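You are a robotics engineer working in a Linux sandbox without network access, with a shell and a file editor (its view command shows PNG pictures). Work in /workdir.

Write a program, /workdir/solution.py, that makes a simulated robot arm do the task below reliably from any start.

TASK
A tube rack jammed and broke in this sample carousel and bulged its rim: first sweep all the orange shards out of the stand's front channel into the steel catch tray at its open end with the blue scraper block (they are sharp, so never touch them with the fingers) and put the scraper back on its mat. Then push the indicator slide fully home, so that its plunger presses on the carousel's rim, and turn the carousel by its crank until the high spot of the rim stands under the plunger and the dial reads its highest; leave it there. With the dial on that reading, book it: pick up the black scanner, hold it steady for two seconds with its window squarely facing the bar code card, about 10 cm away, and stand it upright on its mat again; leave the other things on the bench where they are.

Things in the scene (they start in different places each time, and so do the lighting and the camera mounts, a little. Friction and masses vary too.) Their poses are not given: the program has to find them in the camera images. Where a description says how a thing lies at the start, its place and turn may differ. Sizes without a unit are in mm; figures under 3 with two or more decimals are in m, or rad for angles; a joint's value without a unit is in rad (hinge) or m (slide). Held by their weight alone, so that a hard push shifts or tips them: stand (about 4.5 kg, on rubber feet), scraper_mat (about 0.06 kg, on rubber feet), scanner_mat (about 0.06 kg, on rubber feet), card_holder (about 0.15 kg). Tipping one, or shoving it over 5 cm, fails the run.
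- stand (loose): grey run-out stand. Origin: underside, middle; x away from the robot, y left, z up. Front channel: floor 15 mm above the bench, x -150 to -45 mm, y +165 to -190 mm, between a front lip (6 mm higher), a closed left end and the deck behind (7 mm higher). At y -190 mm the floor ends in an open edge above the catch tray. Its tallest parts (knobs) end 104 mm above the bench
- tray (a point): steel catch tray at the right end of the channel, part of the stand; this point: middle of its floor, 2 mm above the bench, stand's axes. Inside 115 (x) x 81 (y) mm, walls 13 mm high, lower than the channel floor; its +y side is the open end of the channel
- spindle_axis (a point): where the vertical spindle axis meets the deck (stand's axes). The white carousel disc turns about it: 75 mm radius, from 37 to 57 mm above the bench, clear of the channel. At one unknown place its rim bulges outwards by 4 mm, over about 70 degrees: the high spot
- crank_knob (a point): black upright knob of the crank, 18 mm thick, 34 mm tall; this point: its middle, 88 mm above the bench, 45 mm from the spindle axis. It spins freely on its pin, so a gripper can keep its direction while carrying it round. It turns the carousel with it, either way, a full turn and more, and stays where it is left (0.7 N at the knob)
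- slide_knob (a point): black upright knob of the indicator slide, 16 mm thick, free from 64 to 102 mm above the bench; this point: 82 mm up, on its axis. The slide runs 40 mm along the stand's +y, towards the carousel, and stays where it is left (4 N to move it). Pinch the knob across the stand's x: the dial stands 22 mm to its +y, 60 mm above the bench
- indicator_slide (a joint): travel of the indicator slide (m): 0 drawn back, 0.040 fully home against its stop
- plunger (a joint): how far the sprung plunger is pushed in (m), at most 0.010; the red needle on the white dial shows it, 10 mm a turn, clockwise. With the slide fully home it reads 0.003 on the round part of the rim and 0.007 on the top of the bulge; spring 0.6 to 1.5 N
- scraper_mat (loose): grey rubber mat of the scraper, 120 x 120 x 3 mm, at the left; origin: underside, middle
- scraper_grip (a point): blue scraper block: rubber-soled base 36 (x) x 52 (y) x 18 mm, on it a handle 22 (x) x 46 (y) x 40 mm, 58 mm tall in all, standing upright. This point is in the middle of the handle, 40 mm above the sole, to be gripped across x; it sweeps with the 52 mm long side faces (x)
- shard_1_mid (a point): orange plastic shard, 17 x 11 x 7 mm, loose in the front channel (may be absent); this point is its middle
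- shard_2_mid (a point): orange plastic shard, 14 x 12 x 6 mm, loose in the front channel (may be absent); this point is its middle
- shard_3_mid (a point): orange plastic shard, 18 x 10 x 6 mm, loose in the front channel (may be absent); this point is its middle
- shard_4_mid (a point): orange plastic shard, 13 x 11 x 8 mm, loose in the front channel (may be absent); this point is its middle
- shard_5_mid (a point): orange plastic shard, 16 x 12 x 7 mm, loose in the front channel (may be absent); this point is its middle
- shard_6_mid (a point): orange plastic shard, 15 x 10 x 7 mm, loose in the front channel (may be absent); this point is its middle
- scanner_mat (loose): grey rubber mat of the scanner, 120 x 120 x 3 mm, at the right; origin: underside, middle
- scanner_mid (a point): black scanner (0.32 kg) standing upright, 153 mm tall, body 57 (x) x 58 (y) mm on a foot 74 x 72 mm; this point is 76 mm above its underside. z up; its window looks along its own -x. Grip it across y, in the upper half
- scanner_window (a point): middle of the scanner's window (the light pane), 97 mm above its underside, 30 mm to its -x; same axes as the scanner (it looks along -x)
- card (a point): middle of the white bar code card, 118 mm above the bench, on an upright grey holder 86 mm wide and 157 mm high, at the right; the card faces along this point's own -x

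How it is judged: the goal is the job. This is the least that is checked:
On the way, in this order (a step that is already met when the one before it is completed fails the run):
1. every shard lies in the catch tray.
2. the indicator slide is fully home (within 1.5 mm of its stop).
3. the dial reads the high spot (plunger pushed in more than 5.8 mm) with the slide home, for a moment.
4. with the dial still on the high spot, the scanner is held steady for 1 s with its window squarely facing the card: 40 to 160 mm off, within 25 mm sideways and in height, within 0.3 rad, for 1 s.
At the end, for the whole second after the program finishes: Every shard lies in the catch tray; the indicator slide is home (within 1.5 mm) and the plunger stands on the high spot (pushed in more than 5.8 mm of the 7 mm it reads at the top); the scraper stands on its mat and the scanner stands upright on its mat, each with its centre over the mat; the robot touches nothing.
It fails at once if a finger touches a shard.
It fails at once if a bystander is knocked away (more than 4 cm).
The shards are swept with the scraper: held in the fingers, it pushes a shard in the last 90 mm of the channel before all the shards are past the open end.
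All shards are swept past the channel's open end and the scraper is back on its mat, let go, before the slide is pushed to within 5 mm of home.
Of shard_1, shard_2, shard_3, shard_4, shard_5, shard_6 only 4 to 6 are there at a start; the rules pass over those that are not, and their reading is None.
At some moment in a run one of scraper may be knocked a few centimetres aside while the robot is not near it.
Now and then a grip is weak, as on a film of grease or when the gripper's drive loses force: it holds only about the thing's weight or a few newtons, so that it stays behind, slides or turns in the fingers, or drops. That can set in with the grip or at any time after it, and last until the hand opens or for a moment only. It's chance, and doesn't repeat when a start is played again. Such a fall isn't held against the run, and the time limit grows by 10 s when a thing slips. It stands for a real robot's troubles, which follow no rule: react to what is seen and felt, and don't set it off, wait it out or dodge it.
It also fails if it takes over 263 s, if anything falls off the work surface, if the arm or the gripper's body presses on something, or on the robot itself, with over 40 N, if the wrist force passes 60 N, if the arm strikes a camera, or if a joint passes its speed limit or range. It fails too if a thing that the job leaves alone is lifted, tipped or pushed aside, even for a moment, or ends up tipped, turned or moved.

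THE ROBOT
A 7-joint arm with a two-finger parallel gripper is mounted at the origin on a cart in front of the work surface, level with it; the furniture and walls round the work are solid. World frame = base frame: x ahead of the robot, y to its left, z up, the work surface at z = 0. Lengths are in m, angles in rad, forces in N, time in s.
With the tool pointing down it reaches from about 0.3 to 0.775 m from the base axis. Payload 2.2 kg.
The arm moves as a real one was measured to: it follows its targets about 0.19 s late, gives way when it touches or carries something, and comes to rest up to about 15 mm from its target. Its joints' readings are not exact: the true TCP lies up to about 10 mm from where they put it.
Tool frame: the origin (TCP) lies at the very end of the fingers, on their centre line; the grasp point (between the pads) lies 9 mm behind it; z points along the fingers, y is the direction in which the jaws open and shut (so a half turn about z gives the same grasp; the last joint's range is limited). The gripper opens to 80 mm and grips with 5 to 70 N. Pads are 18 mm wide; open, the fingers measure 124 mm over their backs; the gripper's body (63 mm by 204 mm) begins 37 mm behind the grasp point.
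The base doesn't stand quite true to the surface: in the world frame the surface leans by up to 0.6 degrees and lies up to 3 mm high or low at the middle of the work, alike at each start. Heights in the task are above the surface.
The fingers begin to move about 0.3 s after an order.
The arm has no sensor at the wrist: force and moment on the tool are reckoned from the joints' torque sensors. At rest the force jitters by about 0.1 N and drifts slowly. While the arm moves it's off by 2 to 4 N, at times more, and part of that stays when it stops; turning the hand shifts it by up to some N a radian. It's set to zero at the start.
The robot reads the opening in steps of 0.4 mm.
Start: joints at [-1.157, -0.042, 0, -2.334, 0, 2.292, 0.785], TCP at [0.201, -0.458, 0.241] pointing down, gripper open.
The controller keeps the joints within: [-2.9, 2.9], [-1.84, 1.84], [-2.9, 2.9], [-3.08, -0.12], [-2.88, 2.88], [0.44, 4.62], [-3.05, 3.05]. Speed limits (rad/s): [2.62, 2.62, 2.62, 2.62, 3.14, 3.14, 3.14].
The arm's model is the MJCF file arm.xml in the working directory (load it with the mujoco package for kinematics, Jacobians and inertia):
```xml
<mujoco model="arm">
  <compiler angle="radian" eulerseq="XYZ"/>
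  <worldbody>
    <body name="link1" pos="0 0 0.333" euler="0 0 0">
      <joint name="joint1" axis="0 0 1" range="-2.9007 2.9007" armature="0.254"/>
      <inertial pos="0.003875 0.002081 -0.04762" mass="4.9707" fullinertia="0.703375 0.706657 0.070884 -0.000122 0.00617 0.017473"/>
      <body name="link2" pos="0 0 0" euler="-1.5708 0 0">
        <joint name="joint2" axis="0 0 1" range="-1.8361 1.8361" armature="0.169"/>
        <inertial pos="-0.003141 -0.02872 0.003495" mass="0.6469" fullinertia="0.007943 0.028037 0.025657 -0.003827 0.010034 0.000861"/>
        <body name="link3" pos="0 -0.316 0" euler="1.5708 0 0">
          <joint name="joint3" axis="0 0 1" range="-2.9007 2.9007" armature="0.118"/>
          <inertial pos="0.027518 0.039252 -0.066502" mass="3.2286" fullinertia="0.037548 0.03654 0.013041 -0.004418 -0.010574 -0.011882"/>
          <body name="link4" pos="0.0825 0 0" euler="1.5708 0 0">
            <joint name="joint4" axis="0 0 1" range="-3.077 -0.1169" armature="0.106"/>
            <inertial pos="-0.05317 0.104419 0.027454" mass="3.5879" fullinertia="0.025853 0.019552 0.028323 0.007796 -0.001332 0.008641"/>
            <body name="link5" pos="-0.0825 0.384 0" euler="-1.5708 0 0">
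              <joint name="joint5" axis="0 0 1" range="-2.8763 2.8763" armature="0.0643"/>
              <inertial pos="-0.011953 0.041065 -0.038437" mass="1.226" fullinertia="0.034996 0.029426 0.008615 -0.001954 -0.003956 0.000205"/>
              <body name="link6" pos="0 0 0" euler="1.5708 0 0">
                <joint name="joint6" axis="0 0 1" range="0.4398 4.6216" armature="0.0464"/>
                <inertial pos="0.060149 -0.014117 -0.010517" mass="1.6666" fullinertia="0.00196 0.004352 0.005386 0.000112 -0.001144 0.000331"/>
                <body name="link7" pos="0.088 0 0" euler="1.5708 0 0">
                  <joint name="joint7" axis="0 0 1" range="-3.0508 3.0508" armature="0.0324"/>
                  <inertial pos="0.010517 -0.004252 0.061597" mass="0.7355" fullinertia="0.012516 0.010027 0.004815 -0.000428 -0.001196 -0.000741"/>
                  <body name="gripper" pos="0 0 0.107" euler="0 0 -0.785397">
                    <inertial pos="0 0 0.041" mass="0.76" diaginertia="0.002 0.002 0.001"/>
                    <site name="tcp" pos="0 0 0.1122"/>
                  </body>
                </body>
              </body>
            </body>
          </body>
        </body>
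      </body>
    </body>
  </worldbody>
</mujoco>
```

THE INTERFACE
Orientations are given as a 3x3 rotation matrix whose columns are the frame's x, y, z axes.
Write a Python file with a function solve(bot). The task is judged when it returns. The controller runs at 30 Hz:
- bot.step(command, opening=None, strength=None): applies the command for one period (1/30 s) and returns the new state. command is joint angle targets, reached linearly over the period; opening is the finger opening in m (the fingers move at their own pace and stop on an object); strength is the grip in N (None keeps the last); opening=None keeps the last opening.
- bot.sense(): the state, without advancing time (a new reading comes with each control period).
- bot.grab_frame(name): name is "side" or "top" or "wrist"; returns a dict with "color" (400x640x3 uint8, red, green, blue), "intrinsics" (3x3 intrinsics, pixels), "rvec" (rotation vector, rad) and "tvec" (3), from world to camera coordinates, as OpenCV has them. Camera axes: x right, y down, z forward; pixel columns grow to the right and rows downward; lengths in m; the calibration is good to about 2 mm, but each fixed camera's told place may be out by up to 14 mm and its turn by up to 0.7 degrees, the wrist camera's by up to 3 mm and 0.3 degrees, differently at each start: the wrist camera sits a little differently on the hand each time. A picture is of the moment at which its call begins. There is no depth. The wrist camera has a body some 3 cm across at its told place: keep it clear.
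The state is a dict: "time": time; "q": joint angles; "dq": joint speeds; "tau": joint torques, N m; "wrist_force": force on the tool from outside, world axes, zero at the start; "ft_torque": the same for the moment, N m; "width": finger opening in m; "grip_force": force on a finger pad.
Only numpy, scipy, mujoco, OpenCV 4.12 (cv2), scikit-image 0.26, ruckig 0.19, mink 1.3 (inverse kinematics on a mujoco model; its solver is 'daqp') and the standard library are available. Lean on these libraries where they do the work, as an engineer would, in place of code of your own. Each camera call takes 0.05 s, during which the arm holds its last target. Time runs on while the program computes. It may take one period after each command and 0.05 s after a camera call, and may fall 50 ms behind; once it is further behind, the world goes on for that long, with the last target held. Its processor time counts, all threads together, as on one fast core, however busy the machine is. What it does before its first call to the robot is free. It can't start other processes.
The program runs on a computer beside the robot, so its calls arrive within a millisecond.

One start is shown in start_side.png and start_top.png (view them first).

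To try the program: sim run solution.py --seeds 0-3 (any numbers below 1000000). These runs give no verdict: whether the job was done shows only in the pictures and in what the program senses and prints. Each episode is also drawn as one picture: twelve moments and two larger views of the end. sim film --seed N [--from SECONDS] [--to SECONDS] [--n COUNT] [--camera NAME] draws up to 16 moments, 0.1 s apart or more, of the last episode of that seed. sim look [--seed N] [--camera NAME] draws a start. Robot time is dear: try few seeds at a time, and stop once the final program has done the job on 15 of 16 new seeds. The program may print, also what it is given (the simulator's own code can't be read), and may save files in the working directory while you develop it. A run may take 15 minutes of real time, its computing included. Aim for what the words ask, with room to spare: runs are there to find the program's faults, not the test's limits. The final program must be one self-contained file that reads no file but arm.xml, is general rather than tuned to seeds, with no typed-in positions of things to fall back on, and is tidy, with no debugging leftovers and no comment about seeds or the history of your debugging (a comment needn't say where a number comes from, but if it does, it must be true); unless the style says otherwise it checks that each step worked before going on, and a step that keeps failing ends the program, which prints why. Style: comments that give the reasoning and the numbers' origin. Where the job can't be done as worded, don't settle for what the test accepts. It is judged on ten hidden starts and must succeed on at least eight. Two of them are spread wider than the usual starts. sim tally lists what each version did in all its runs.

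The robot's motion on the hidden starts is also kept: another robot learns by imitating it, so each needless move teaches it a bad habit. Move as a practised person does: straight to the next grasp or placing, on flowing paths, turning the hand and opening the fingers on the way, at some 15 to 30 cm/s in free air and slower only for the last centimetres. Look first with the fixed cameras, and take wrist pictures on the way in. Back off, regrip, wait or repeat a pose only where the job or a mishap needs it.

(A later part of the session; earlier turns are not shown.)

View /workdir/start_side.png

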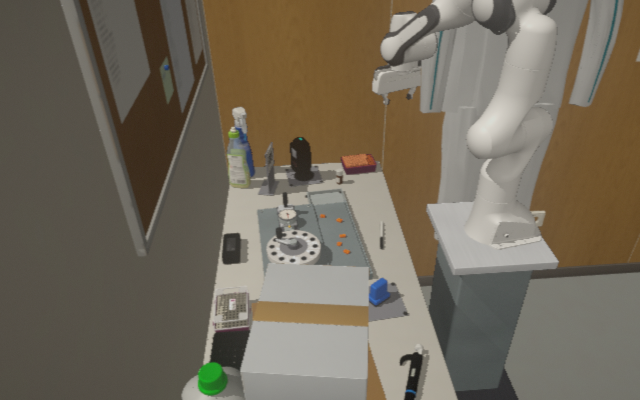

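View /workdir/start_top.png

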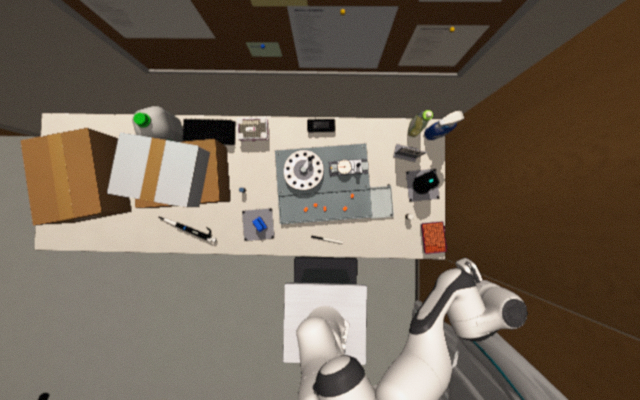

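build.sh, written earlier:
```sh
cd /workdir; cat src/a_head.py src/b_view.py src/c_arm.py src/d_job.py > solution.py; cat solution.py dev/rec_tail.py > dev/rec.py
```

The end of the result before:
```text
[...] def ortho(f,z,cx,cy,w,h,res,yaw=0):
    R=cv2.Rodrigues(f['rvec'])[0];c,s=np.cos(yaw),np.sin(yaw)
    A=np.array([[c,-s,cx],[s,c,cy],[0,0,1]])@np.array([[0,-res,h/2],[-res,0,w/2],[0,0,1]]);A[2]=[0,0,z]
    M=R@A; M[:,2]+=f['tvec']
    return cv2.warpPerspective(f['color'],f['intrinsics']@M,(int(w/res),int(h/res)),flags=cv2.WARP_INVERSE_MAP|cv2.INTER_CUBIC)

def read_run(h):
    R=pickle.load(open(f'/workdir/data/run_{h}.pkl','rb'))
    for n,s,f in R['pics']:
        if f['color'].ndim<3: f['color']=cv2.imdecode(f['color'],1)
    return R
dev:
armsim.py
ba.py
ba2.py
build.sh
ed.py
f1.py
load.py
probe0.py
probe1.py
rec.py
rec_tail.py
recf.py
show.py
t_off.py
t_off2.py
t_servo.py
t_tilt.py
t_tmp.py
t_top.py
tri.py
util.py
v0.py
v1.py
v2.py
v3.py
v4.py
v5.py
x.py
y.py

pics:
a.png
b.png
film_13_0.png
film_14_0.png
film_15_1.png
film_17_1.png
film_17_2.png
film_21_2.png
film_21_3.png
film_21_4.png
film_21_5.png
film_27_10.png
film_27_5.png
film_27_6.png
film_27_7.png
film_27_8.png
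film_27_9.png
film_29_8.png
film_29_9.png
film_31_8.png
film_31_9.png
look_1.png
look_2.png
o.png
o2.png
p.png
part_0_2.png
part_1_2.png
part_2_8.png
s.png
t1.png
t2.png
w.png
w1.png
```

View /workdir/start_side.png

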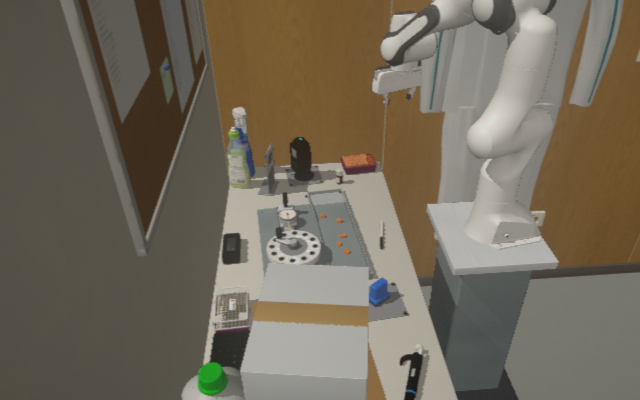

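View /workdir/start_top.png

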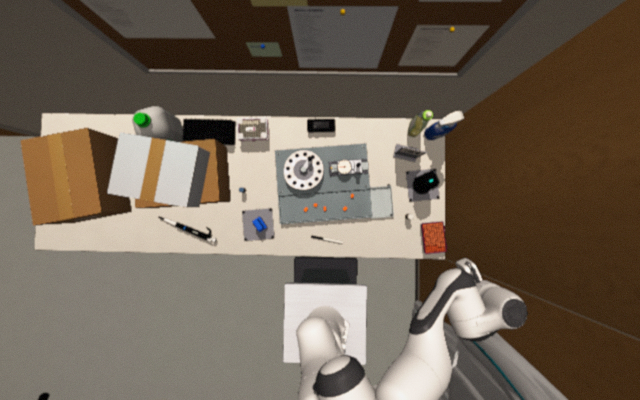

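```bash
cd /workdir && PYTHONPATH=dev python - <<'E'
from ed import *
sub('a_head.py',('''def tool_axes(yaw, tilt):
    """The tool pointing down, then tilted about its jaws' axis so that its camera side rises."""
    return rot_z(yaw) @ rotation([0, -tilt, 0]) * [1, -1, -1]


''',''),('FLOOR_Z, DECK_Z, DISC_Z, KNOB_TOP = 0.015, 0.022, 0.057, 0.104','FLOOR_Z, DISC_Z, KNOB_TOP = 0.015, 0.057, 0.104'))
sub('c_arm.py',('''    # The spare freedom keeps joints 3 and 5 near zero: elbow up and forearm untwisted.
    POSTURE_COST = np.array([0, 0, 0.01, 0, 0.01, 0, 0])''','''    # The spare freedom holds joint 3 at zero, which keeps the elbow up.
    POSTURE_COST = np.array([0, 0, 0.05, 0, 0, 0, 0])'''),
('''        self.tilts = []                 # strokes for the hand's tilt, which is mostly zero\n''',''),
('''    def tilt_to(self, angle, start=0.0):
        stroke = Stroke([0, 0, 0, angle - sum(s.shift[3] for s in self.tilts)])
        stroke.start = max(self.clock, start)
        self.tilts.append(stroke)

''',''),
('def joints_for(self, pose, tilt):','def joints_for(self, pose):'),
('''        self.reach_task.set_target(mink.SE3.from_rotation_and_translation(
            mink.SO3.from_matrix(lean @ tool_axes(pose[3], tilt)), lean @ pose[:3] + state[Calibration.PLACE]))''',
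'''        pointing_down = lean @ rot_z(pose[3]) * [1, -1, -1]
        self.reach_task.set_target(mink.SE3.from_rotation_and_translation(
            mink.SO3.from_matrix(pointing_down), lean @ pose[:3] + state[Calibration.PLACE]))'''),
('''        before, pose, after = (np.r_[self.planned(t), sum(s.at(t)[3] for s in self.tilts)]
                               for t in self.clock + self.PERIOD * np.array([-1, 0, 1]))
        q, lean = self.joints_for(pose[:4], pose[4])''','''        before, pose, after = (self.planned(self.clock + k * self.PERIOD) for k in (-1, 0, 1))
        q, lean = self.joints_for(pose)'''),
('lean @ rot_z(pose[3]) @ [0, -rate[4], rate[3]]]','lean[:, 2] * rate[3]]'))
sub('d_job.py',('''            if self.swept and np.max(self.scraper[:2] - self.mat[:2]) > 0.025:
                # Knocked towards the tall things at the back left: lean away from them. At 30
                # degrees, body and camera stand no farther forward than the block itself.
                arm.tilt_to(np.radians(30), arrival - 1.1)
''',''),('''                    self.arm.tilt_to(0, self.arm.clock + 0.2)\n''',''))
E
sh dev/build.sh; grep -n "tilt\|DECK_Z" solution.py
cat > dev/t_tmp.py <<'E'
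from load import *
R,V=load('799514');I=[]
for v in V:
    if 19.9<v.t<21.9: print(round(v.t,2),blade_end(v),v.hand,v.width);im=v.color.copy();im[v.tinted('blue')>0,0]=200;I.append(im)
save('a',grid(I,3))
E
PYTHONPATH=dev python dev/t_tmp.py
```

View /workdir/pics/a.png

```text
Traceback (most recent call last):
  File "/workdir/dev/t_tmp.py", line 1, in <module>
    from load import *
  File "/workdir/dev/load.py", line 1, in <module>
    from util import *
  File "/workdir/dev/util.py", line 1, in <module>
    import pickle,cv2,numpy as np,mujoco,sys
ModuleNotFoundError: No module named 'cv2'
```

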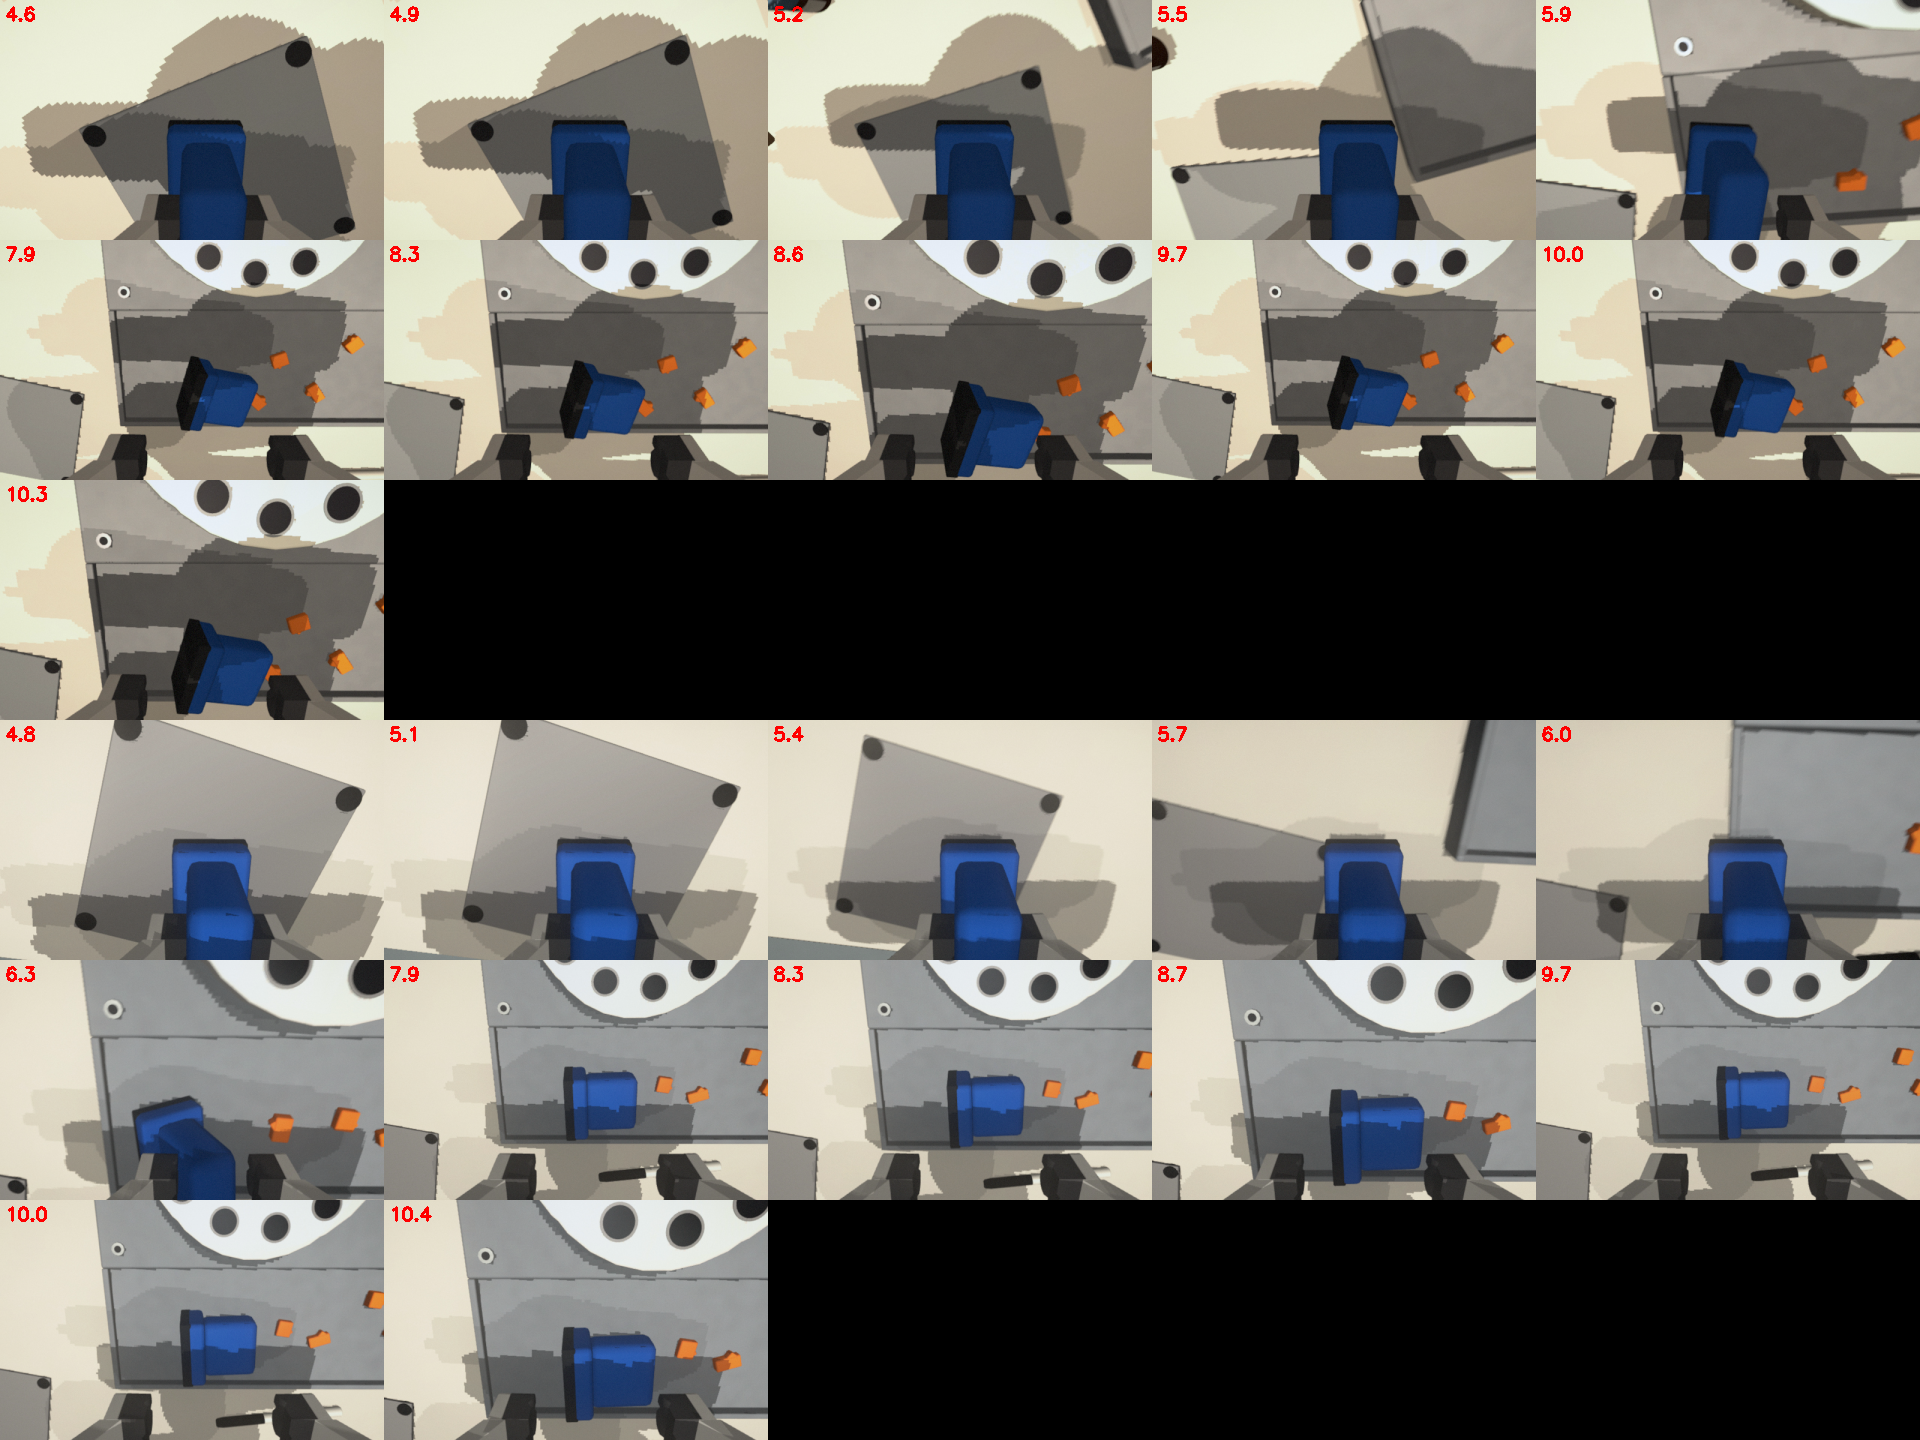

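```bash
cd /workdir && python dev/t_tmp.py
```

View /workdir/pics/a.png

```text
20.18 [350.5903 218.0839] [-0.125  -0.0701  0.0578  0.0008] 0.02184
20.49 [349.9076 218.0701] [-0.1283  0.005   0.0578  0.0003] 0.02184
20.81 [350.9013 218.0701] [-0.1319  0.0816  0.058   0.001 ] 0.02184
21.12 [360.9833 218.8729] [-0.1347  0.1577  0.058   0.0009] 0.02184
21.44 [346.7915 224.4311] [-0.138   0.234   0.0576  0.0004] 0.02184
```

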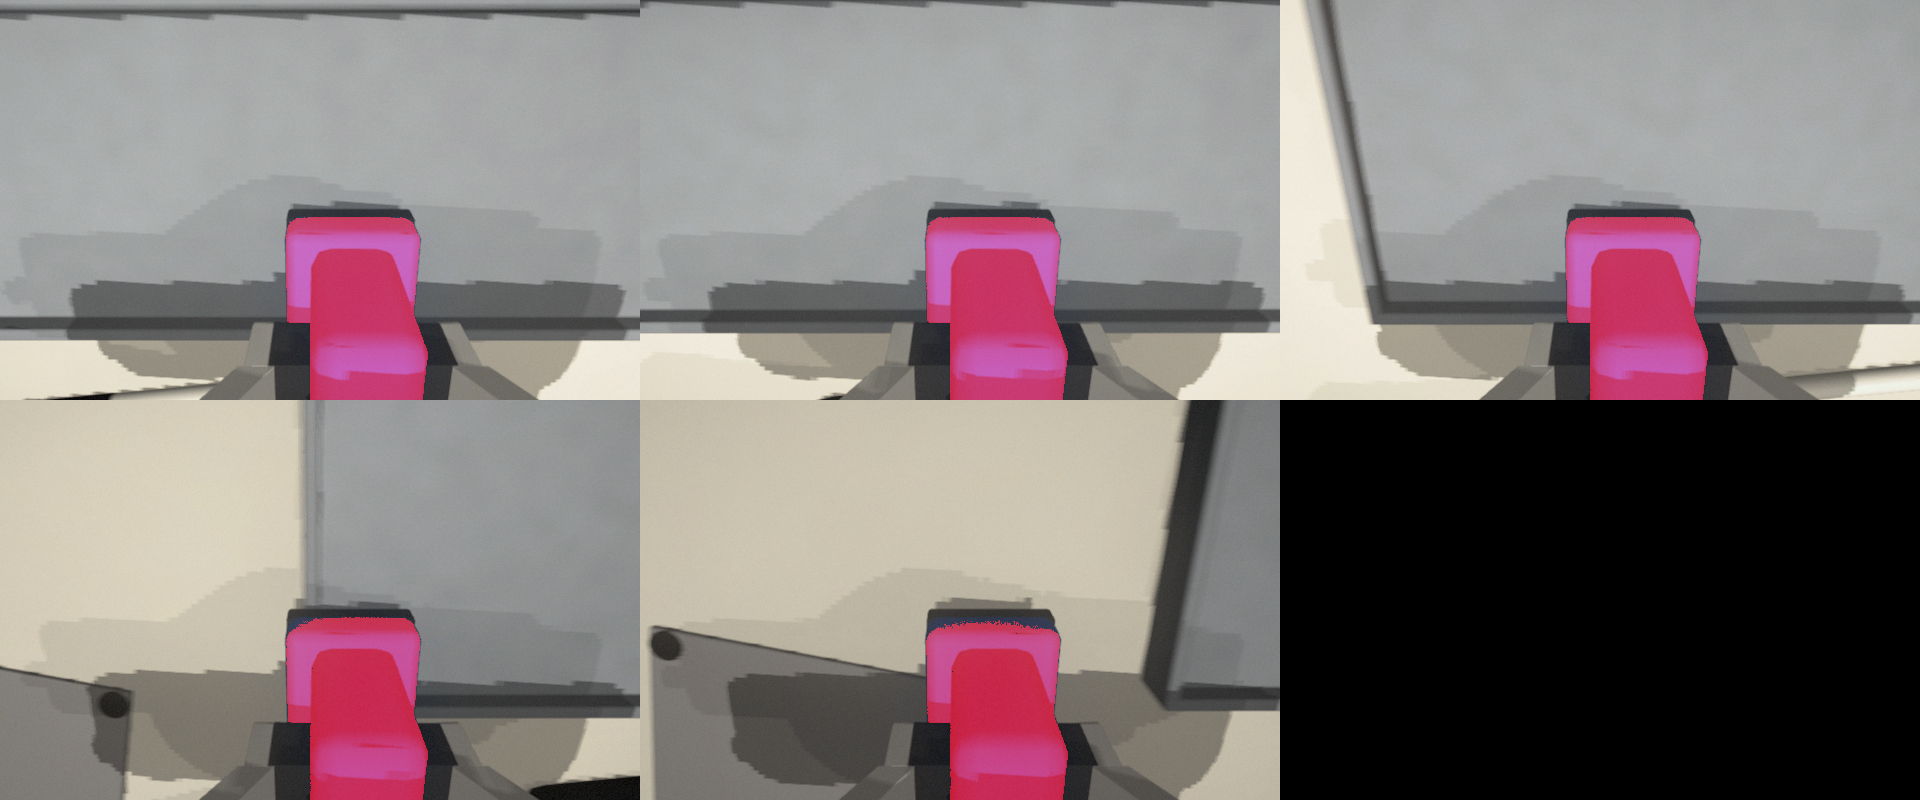

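```bash
cd /workdir && cat > dev/t_tmp.py <<'E'
from load import *
import glob
rows=[]
for h in '739b94 91b39d 495bea 78e5c3 a33b1f 70e914 c08593 35a7fd a198ca 799514 83e327'.split():
    try: R,V=load(h)
    except Exception as e: print(h,e);continue
    P=[];L=[]
    for v in V:
        if .020<v.width<.0235:
            p=np.median(v.color[150:300,325:380].astype(float),axis=1);P.append(p)
            e=blade_end(v)
            r,g,b=p.T
            m=(b>1.25*r+8)&(b>1.25*g)
            L.append((None if e is None else int(e[1]),150+np.argmax(m)))
    if not P: continue
    print(h,[a for a,b in L]);print('      ',[int(b) for a,b in L])
    k=int(np.median([b for a,b in L]))-150;P=np.array(P)
    for d in (-4,4):
        x=P[:,k+d];print('   ',d,x.min(0),x.max(0),'b-r',(x[:,2]-x[:,0]).min(),(x[:,2]-x[:,0]).max(),'b/g',(x[:,2]/x[:,1]).min().round(2),(x[:,2]/x[:,1]).max().round(2))
E
python dev/t_tmp.py
```

```text
739b94 [208, 208, 208, 208, 208, 208, 208, 208, 208, 208, 208, 208, 208, 208, 208, 208, 208, 208, 208, 208, 208, 208, 208, 208, 208, 208, 208, 208, 208, 208, 208, 208, 208, 208, 208, 208, 208, 208]
       [207, 207, 207, 207, 207, 207, 207, 207, 207, 207, 207, 207, 207, 207, 207, 207, 207, 207, 207, 207, 207, 207, 207, 207, 207, 207, 207, 207, 207, 207, 207, 207, 207, 207, 207, 207, 207, 207]
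    -4 [17. 17. 16.] [29. 30. 30.] b-r -2.0 1.0 b/g 0.89 1.04
    4 [16. 41. 82.] [ 26.  61. 115.] b-r 66.0 89.0 b/g 1.88 2.0
91b39d [Errno 2] No such file or directory: '/workdir/data/run_91b39d.pkl'
495bea [209, 209, 209, 209, 209, 209, 209, 209, 210, 209, 210, 209, 210, 210, 210, 210, 210, 210, 210, 210, 210, 210, 210, 210, 210, 210, 210, 210, 210, 210, 210, 210]
       [209, 209, 209, 209, 208, 209, 209, 209, 209, 209, 209, 209, 209, 209, 209, 209, 209, 209, 209, 209, 209, 209, 209, 209, 209, 209, 209, 209, 209, 209, 209, 209]
    -4 [12. 11. 12.] [109. 115. 110.] b-r -2.0 2.0 b/g 0.89 1.09
    4 [12. 32. 66.] [21. 49. 99.] b-r 54.0 80.0 b/g 1.93 2.06
78e5c3 [208, 208, 208, 208, 208, 208, 208, 208, 208, 208, 208, 208, 209, 208, 208, 208, 208, 208, 208, 208, 208, 208, 208, 208, 209, 209, 208, 209, 208, 209, 208, 209, 209, 209, 208]
       [207, 207, 207, 207, 207, 207, 207, 207, 207, 207, 207, 207, 208, 207, 208, 207, 207, 207, 207, 207, 207, 207, 207, 207, 208, 207, 208, 208, 208, 208, 208, 208, 208, 208, 207]
    -4 [15. 16. 14.] [41. 42. 40.] b-r -2.0 2.0 b/g 0.88 1.0
    4 [12. 32. 63.] [ 38.  76. 134.] b-r 51.0 97.0 b/g 1.74 1.97
a33b1f [211, 211, 211, 211, 211, 211, 211, 211, 211, 211, 211, 211, 211, 211, 211, 211, 211, 211, 211, 211, 211, 211, 211, 211, 211, 211, 211, 211, 211, 211, 211, 211, 211, 211, 211, 211]
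       [210, 210, 210, 210, 210, 210, 210, 210, 210, 210, 210, 210, 210, 210, 210, 210, 210, 210, 210, 210, 210, 210, 210, 210, 210, 210, 210, 210, 210, 210, 210, 210, 210, 210, 210, 210]
    -4 [21. 23. 25.] [35. 36. 39.] b-r -2.0 5.0 b/g 0.97 1.13
    4 [20. 42. 78.] [33. 55. 93.] b-r 48.0 63.0 b/g 1.63 1.86
70e914 [205, 205, 205, 205, 205, 205, 205, 205, 205, 205, 205, 205, 205, 205, 205, 205, 205, 205, 205, 205, 205, 205, 205, 205, 205, 205, 205, 205, 205, 205, 205, 205, 205, 205, 205, 205, 204, 204, 204, 204]
       [204, 204, 204, 204, 204, 204, 204, 204, 204, 204, 204, 204, 204, 204, 204, 204, 204, 204, 204, 204, 204, 204, 204, 204, 204, 204, 204, 204, 204, 204, 204, 204, 204, 204, 204, 204, 203, 203, 203, 203]
    -4 [10. 10. 10.] [26. 26. 26.] b-r -3.0 1.0 b/g 0.91 1.1
    4 [10. 32. 63.] [ 26.  58. 108.] b-r 51.0 82.0 b/g 1.84 2.0
c08593 [207, 207, 207, 207, 207, 207, 207, 207, 207, 207, 207, 207, 207, 207, 208, 208, 208, 208, 207, 208, 208, 208, 208, 208, 208, 208, 207, 207, 207, 208, 208, 211, 211, 211, 210, 210, 209, 209, 209, 209]
       [206, 206, 206, 206, 206, 206, 207, 207, 207, 207, 206, 207, 207, 207, 207, 207, 207, 207, 207, 207, 207, 207, 207, 207, 207, 207, 207, 207, 207, 207, 207, 210, 210, 210, 209, 209, 208, 208, 208, 208]
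    -4 [15. 14. 13.] [76. 78. 78.] b-r -3.0 2.0 b/g 0.88 1.07
    4 [11. 34. 72.] [19. 45. 93.] b-r 59.0 74.0 b/g 2.0 2.22
35a7fd [207, 207, 207, 207, 207, 207, 207, 207, 207, 207, 208, 208, 208, 208, 208, 208, 208, 208, 208, 208, 208, 208, 208, 208, 208, 208, 208, 208, 208, 208, 210, 210, 210]
       [206, 206, 206, 206, 206, 206, 206, 206, 206, 206, 207, 207, 207, 207, 207, 207, 207, 207, 207, 207, 207, 207, 207, 207, 207, 207, 207, 207, 207, 207, 209, 209, 209]
    -4 [13. 12. 12.] [27. 27. 25.] b-r -3.0 1.0 b/g 0.81 1.17
    4 [13. 34. 72.] [ 28.  61. 117.] b-r 56.0 89.0 b/g 1.92 2.12
a198ca [216, 216, 216, 216, 216, 206, 219, 219, 219, 220, 219, 219, 220, 220, 220, 219, 220, 220, 219, 220, 205, 222, 222, 222, 222, 222, 222, 222, 222, 222, 222, 222, 222, 222, 222, 222, 222, 222, 222, 222, 222, 222]
       [215, 215, 215, 215, 215, 205, 219, 219, 219, 219, 219, 219, 219, 219, 219, 219, 219, 219, 219, 219, 204, 221, 221, 221, 221, 221, 221, 221, 221, 221, 221, 221, 221, 221, 221, 221, 221, 221, 221, 221, 221, 221]
    -4 [14. 14. 14.] [ 36.  79. 144.] b-r -3.0 108.0 b/g 0.88 1.97
    4 [13. 35. 68.] [ 40.  86. 155.] b-r 53.0 115.0 b/g 1.79 2.0
799514 [214, 214, 214, 215, 216, 204, 219, 219, 219, 219, 219, 219, 219, 219, 219, 219, 219, 219, 219, 219, 212, 218, 218, 218, 218, 218, 218, 218, 218, 218, 218, 218, 218, 218, 218, 224, 216, 216, 215, 215]
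       [213, 213, 213, 213, 214, 202, 217, 217, 217, 217, 217, 217, 218, 217, 217, 217, 218, 218, 217, 217, 211, 217, 217, 217, 217, 217, 217, 217, 217, 217, 217, 217, 217, 217, 217, 218, 209, 208, 208, 208]
    -4 [41. 43. 47.] [ 53.  63. 110.] b-r -3.0 69.0 b/g 0.98 1.75
    4 [38. 52. 80.] [ 49.  85. 159.] b-r 32.0 112.0 b/g 1.43 1.87
83e327 [207, 207, 207, 207, 207, 207, 207, 207, 207, 207, 207, 207, 207, 207, 207, 207, 207, 207, 207, 207, 207, 207, 207, 207, 207, 207, 207, 207, 207, 207]
       [206, 206, 206, 206, 206, 206, 206, 206, 206, 206, 206, 206, 206, 206, 206, 206, 206, 206, 206, 206, 206, 206, 206, 206, 206, 206, 206, 206, 206, 206]
    -4 [17. 16. 16.] [36. 36. 34.] b-r -2.0 0.0 b/g 0.89 1.0
    4 [17. 45. 86.] [ 37.  79. 142.] b-r 68.0 106.0 b/g 1.77 1.91
```

```bash
cd /workdir && (cd dev && python - <<'E'
from ed import *
between('b_view.py','def blade_end(view):','def find_shards','''def blade_end(view):
    """The pixel at which the held scraper's base ends on the wrist camera's side; None if it's gone.

    That is where the blue ends, going up the picture from between the fingers. Glare can wash out
    the shaded end face, so a faint blue is enough; the black sole beyond it has none.
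    """
    _, green, blue = np.median(view.color[FINGER_ROW:120:-1, BETWEEN_FINGERS], axis=1).T
    length = np.argmin(blue > 1.15 * green + 5)
    return np.array([np.mean(BETWEEN_FINGERS), FINGER_ROW - length + 2]) if length > 30 else None


''')
sub('b_view.py',('''# The fingers fill the wrist picture below this row (measured).
FINGER_ROW = 318''','''# The fingers fill the wrist picture below this row; what they hold shows in these columns (measured).
FINGER_ROW, BETWEEN_FINGERS = 318, np.arange(325, 385)'''),('[first:FINGER_ROW - 10, 325:385]','[first:FINGER_ROW - 10, BETWEEN_FINGERS]'),('FINGER_ROW - length + 2]','FINGER_ROW - length + 1]'))
sub('d_job.py',('''"""Held firmly, the block's end stays put within a pixel; 5 are a slip of 1.5 to 4 mm."""''','''"""Held firmly, the block's end creeps by up to 4 rows (measured); 7 are a slip of 2 to 5 mm."""'''),('self.blade[1]) > 5','self.blade[1]) > 7'))
E
) && sh dev/build.sh && sed -i '/for d in/,$d' dev/t_tmp.py && sed -i 's/;print(.      .,.*//' dev/t_tmp.py && python dev/t_tmp.py; cat dev/rec.py dev/f1.py > dev/recf.py; sim run dev/recf.py --seeds 8-9
```

```text
739b94 [207, 207, 207, 207, 207, 207, 207, 207, 207, 207, 207, 207, 207, 207, 207, 207, 207, 207, 207, 207, 207, 207, 207, 207, 207, 207, 207, 207, 207, 207, 207, 207, 207, 207, 207, 207, 207, 207]
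91b39d [Errno 2] No such file or directory: '/workdir/data/run_91b39d.pkl'
495bea [209, 209, 209, 209, 209, 209, 209, 209, 209, 209, 209, 209, 209, 209, 209, 209, 209, 209, 209, 209, 209, 209, 209, 209, 209, 209, 209, 209, 209, 209, 209, 209]
78e5c3 [207, 207, 207, 207, 207, 207, 207, 207, 207, 207, 207, 207, 208, 208, 208, 207, 207, 207, 208, 207, 207, 207, 207, 207, 207, 208, 208, 208, 208, 208, 208, 208, 208, 208, 207]
a33b1f [210, 210, 210, 210, 210, 210, 210, 210, 210, 210, 210, 210, 210, 210, 210, 210, 210, 210, 210, 210, 210, 210, 210, 210, 210, 210, 210, 210, 210, 210, 210, 210, 210, 210, 210, 210]
70e914 [204, 204, 204, 204, 204, 204, 204, 204, 204, 204, 204, 204, 204, 204, 204, 204, 204, 204, 204, 204, 204, 204, 204, 204, 204, 204, 204, 204, 204, 204, 204, 204, 204, 204, 204, 204, 203, 203, 203, 203]
c08593 [206, 206, 206, 206, 206, 206, 207, 207, 207, 207, 206, 207, 207, 207, 207, 207, 207, 207, 207, 207, 207, 207, 207, 207, 207, 207, 207, 207, 207, 207, 207, 210, 210, 210, 209, 209, 208, 208, 208, 208]
35a7fd [206, 206, 206, 206, 206, 206, 206, 206, 206, 206, 207, 207, 207, 207, 207, 207, 207, 207, 207, 207, 207, 207, 207, 207, 207, 207, 207, 207, 207, 207, 209, 209, 209]
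a198ca [215, 215, 215, 215, 215, 205, 219, 219, 219, 219, 219, 219, 219, 219, 219, 219, 219, 219, 219, 219, 204, 221, 221, 221, 221, 221, 221, 221, 221, 221, 221, 221, 221, 222, 221, 221, 221, 221, 221, 221, 221, 221]
799514 [213, 213, 213, 213, 213, 202, 217, 217, 217, 217, 217, 217, 217, 217, 217, 217, 217, 218, 217, 217, 211, 217, 217, 217, 217, 217, 217, 217, 217, 217, 217, 217, 217, 217, 217, 217, 208, 207, 207, 207]
83e327 [206, 206, 206, 206, 206, 206, 206, 206, 206, 206, 206, 206, 206, 206, 206, 206, 206, 206, 206, 206, 206, 206, 206, 206, 206, 206, 206, 206, 206, 206]
seed 8: ran (31.47 s, 0.13 s of it while the program computed)
  peaks (forces smoothed over 0.04 s; joint_speed as a share of its limit): {'wrist_N': 30.82, 'joint_speed': 0.49}
  printed:
      FAULT carry 5.63
    the scraper slipped
      FAULT back 13.18
    the scraper slipped
    channel swept
    the scraper is off its mat
    stopped: the hand has run into something
    t 30.0167
    rec a198ca cal [ 0.      0.0069  0.0024  0.0009  0.0136 -0.0026  0.0002  0.0007  0.0012  0.0008  0.0011 -0.0019 -0.001   0.5755  0.0064  0.0028  0.0016  0.0041  0.0604 -0.0512  0.0039] 101
seed 9: ran (62.26 s, 0.19 s of it while the program computed)
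  peaks (forces smoothed over 0.04 s; joint_speed as a share of its limit): {'wrist_N': 20.22, 'joint_speed': 0.5}
  printed:
      FAULT carry 5.87
    the scraper slipped
      FAULT back 13.58
    channel swept
    the scraper is off its mat
      FAULT slide 30.47
    slide home: the dial reads 2.35 mm
      FAULT crank 34.23
    not yet on the high spot
    not yet on the high spot
    not yet on the high spot
    not yet on the high spot
    stopped: could not bring the dial to its highest reading
    t 60.7667
    rec 799514 cal [ 0.      0.0058  0.0049  0.0003  0.0136 -0.0034  0.0011  0.0003 -0.0009  0.0009 -0.0021 -0.0011  0.      0.5669  0.0024  0.0035  0.0024  0.0032  0.0605  0.1546  0.0043] 143
seed 8 drawn, picture: /workdir/pics/film_33_8.png
seed 9 drawn, picture: /workdir/pics/film_33_9.png
2 run
```

```bash
cd /workdir && cat dev/show.py; python dev/show.py a198ca 21 31
```

View /workdir/pics/w.png

View /workdir/pics/p.png

View /workdir/pics/film_33_8.png

```text
from util import *
exec(open('solution.py').read())
R=read_run(sys.argv[1]);log=R['log']
t0,t1=(float(sys.argv[2]),float(sys.argv[3])) if len(sys.argv)>2 else (0,999)
L=[l for l in log if t0<=l['time']<=t1];t=np.array([l['time'] for l in L]);c=Calibration(np.zeros(3),0);P=[]
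for l in L: c.state=l['cal'];P.append(c.hand(l['q']))
P=np.array(P);G=np.array([l['plan'] for l in L]);e=P-np.array([np.interp(t-.07,t,G[:,k]) for k in range(4)]).T
V=np.gradient(np.array([fk(l['q'])[0] for l in L]),t,axis=0)
plot(t,[('xy',P[:,:2]),('z',P[:,2]),('yaw',P[:,3]),('err',(e[:,:3]*1000).clip(-12,12)),('speed',np.linalg.norm(V,axis=1)),('F',[l['wrist_force'] for l in L]),('width',[[l['width']*1000,l['grip_force']] for l in L]),('trim',[l['trim'][:3] for l in L])])
W=[p for p in R['pics'] if p[0]=='wrist' and t0<=p[1]['time']<=t1];W=W[::max(1,-(-len(W)//30))];I=[]
for n,s,f in W:
    im=cv2.resize(f['color'],None,fx=.6,fy=.6,interpolation=cv2.INTER_AREA);cv2.putText(im,'%.1f'%s['time'],(5,20),0,.6,(255,0,0),2);I.append(im)
save('w',grid(I,5))
```

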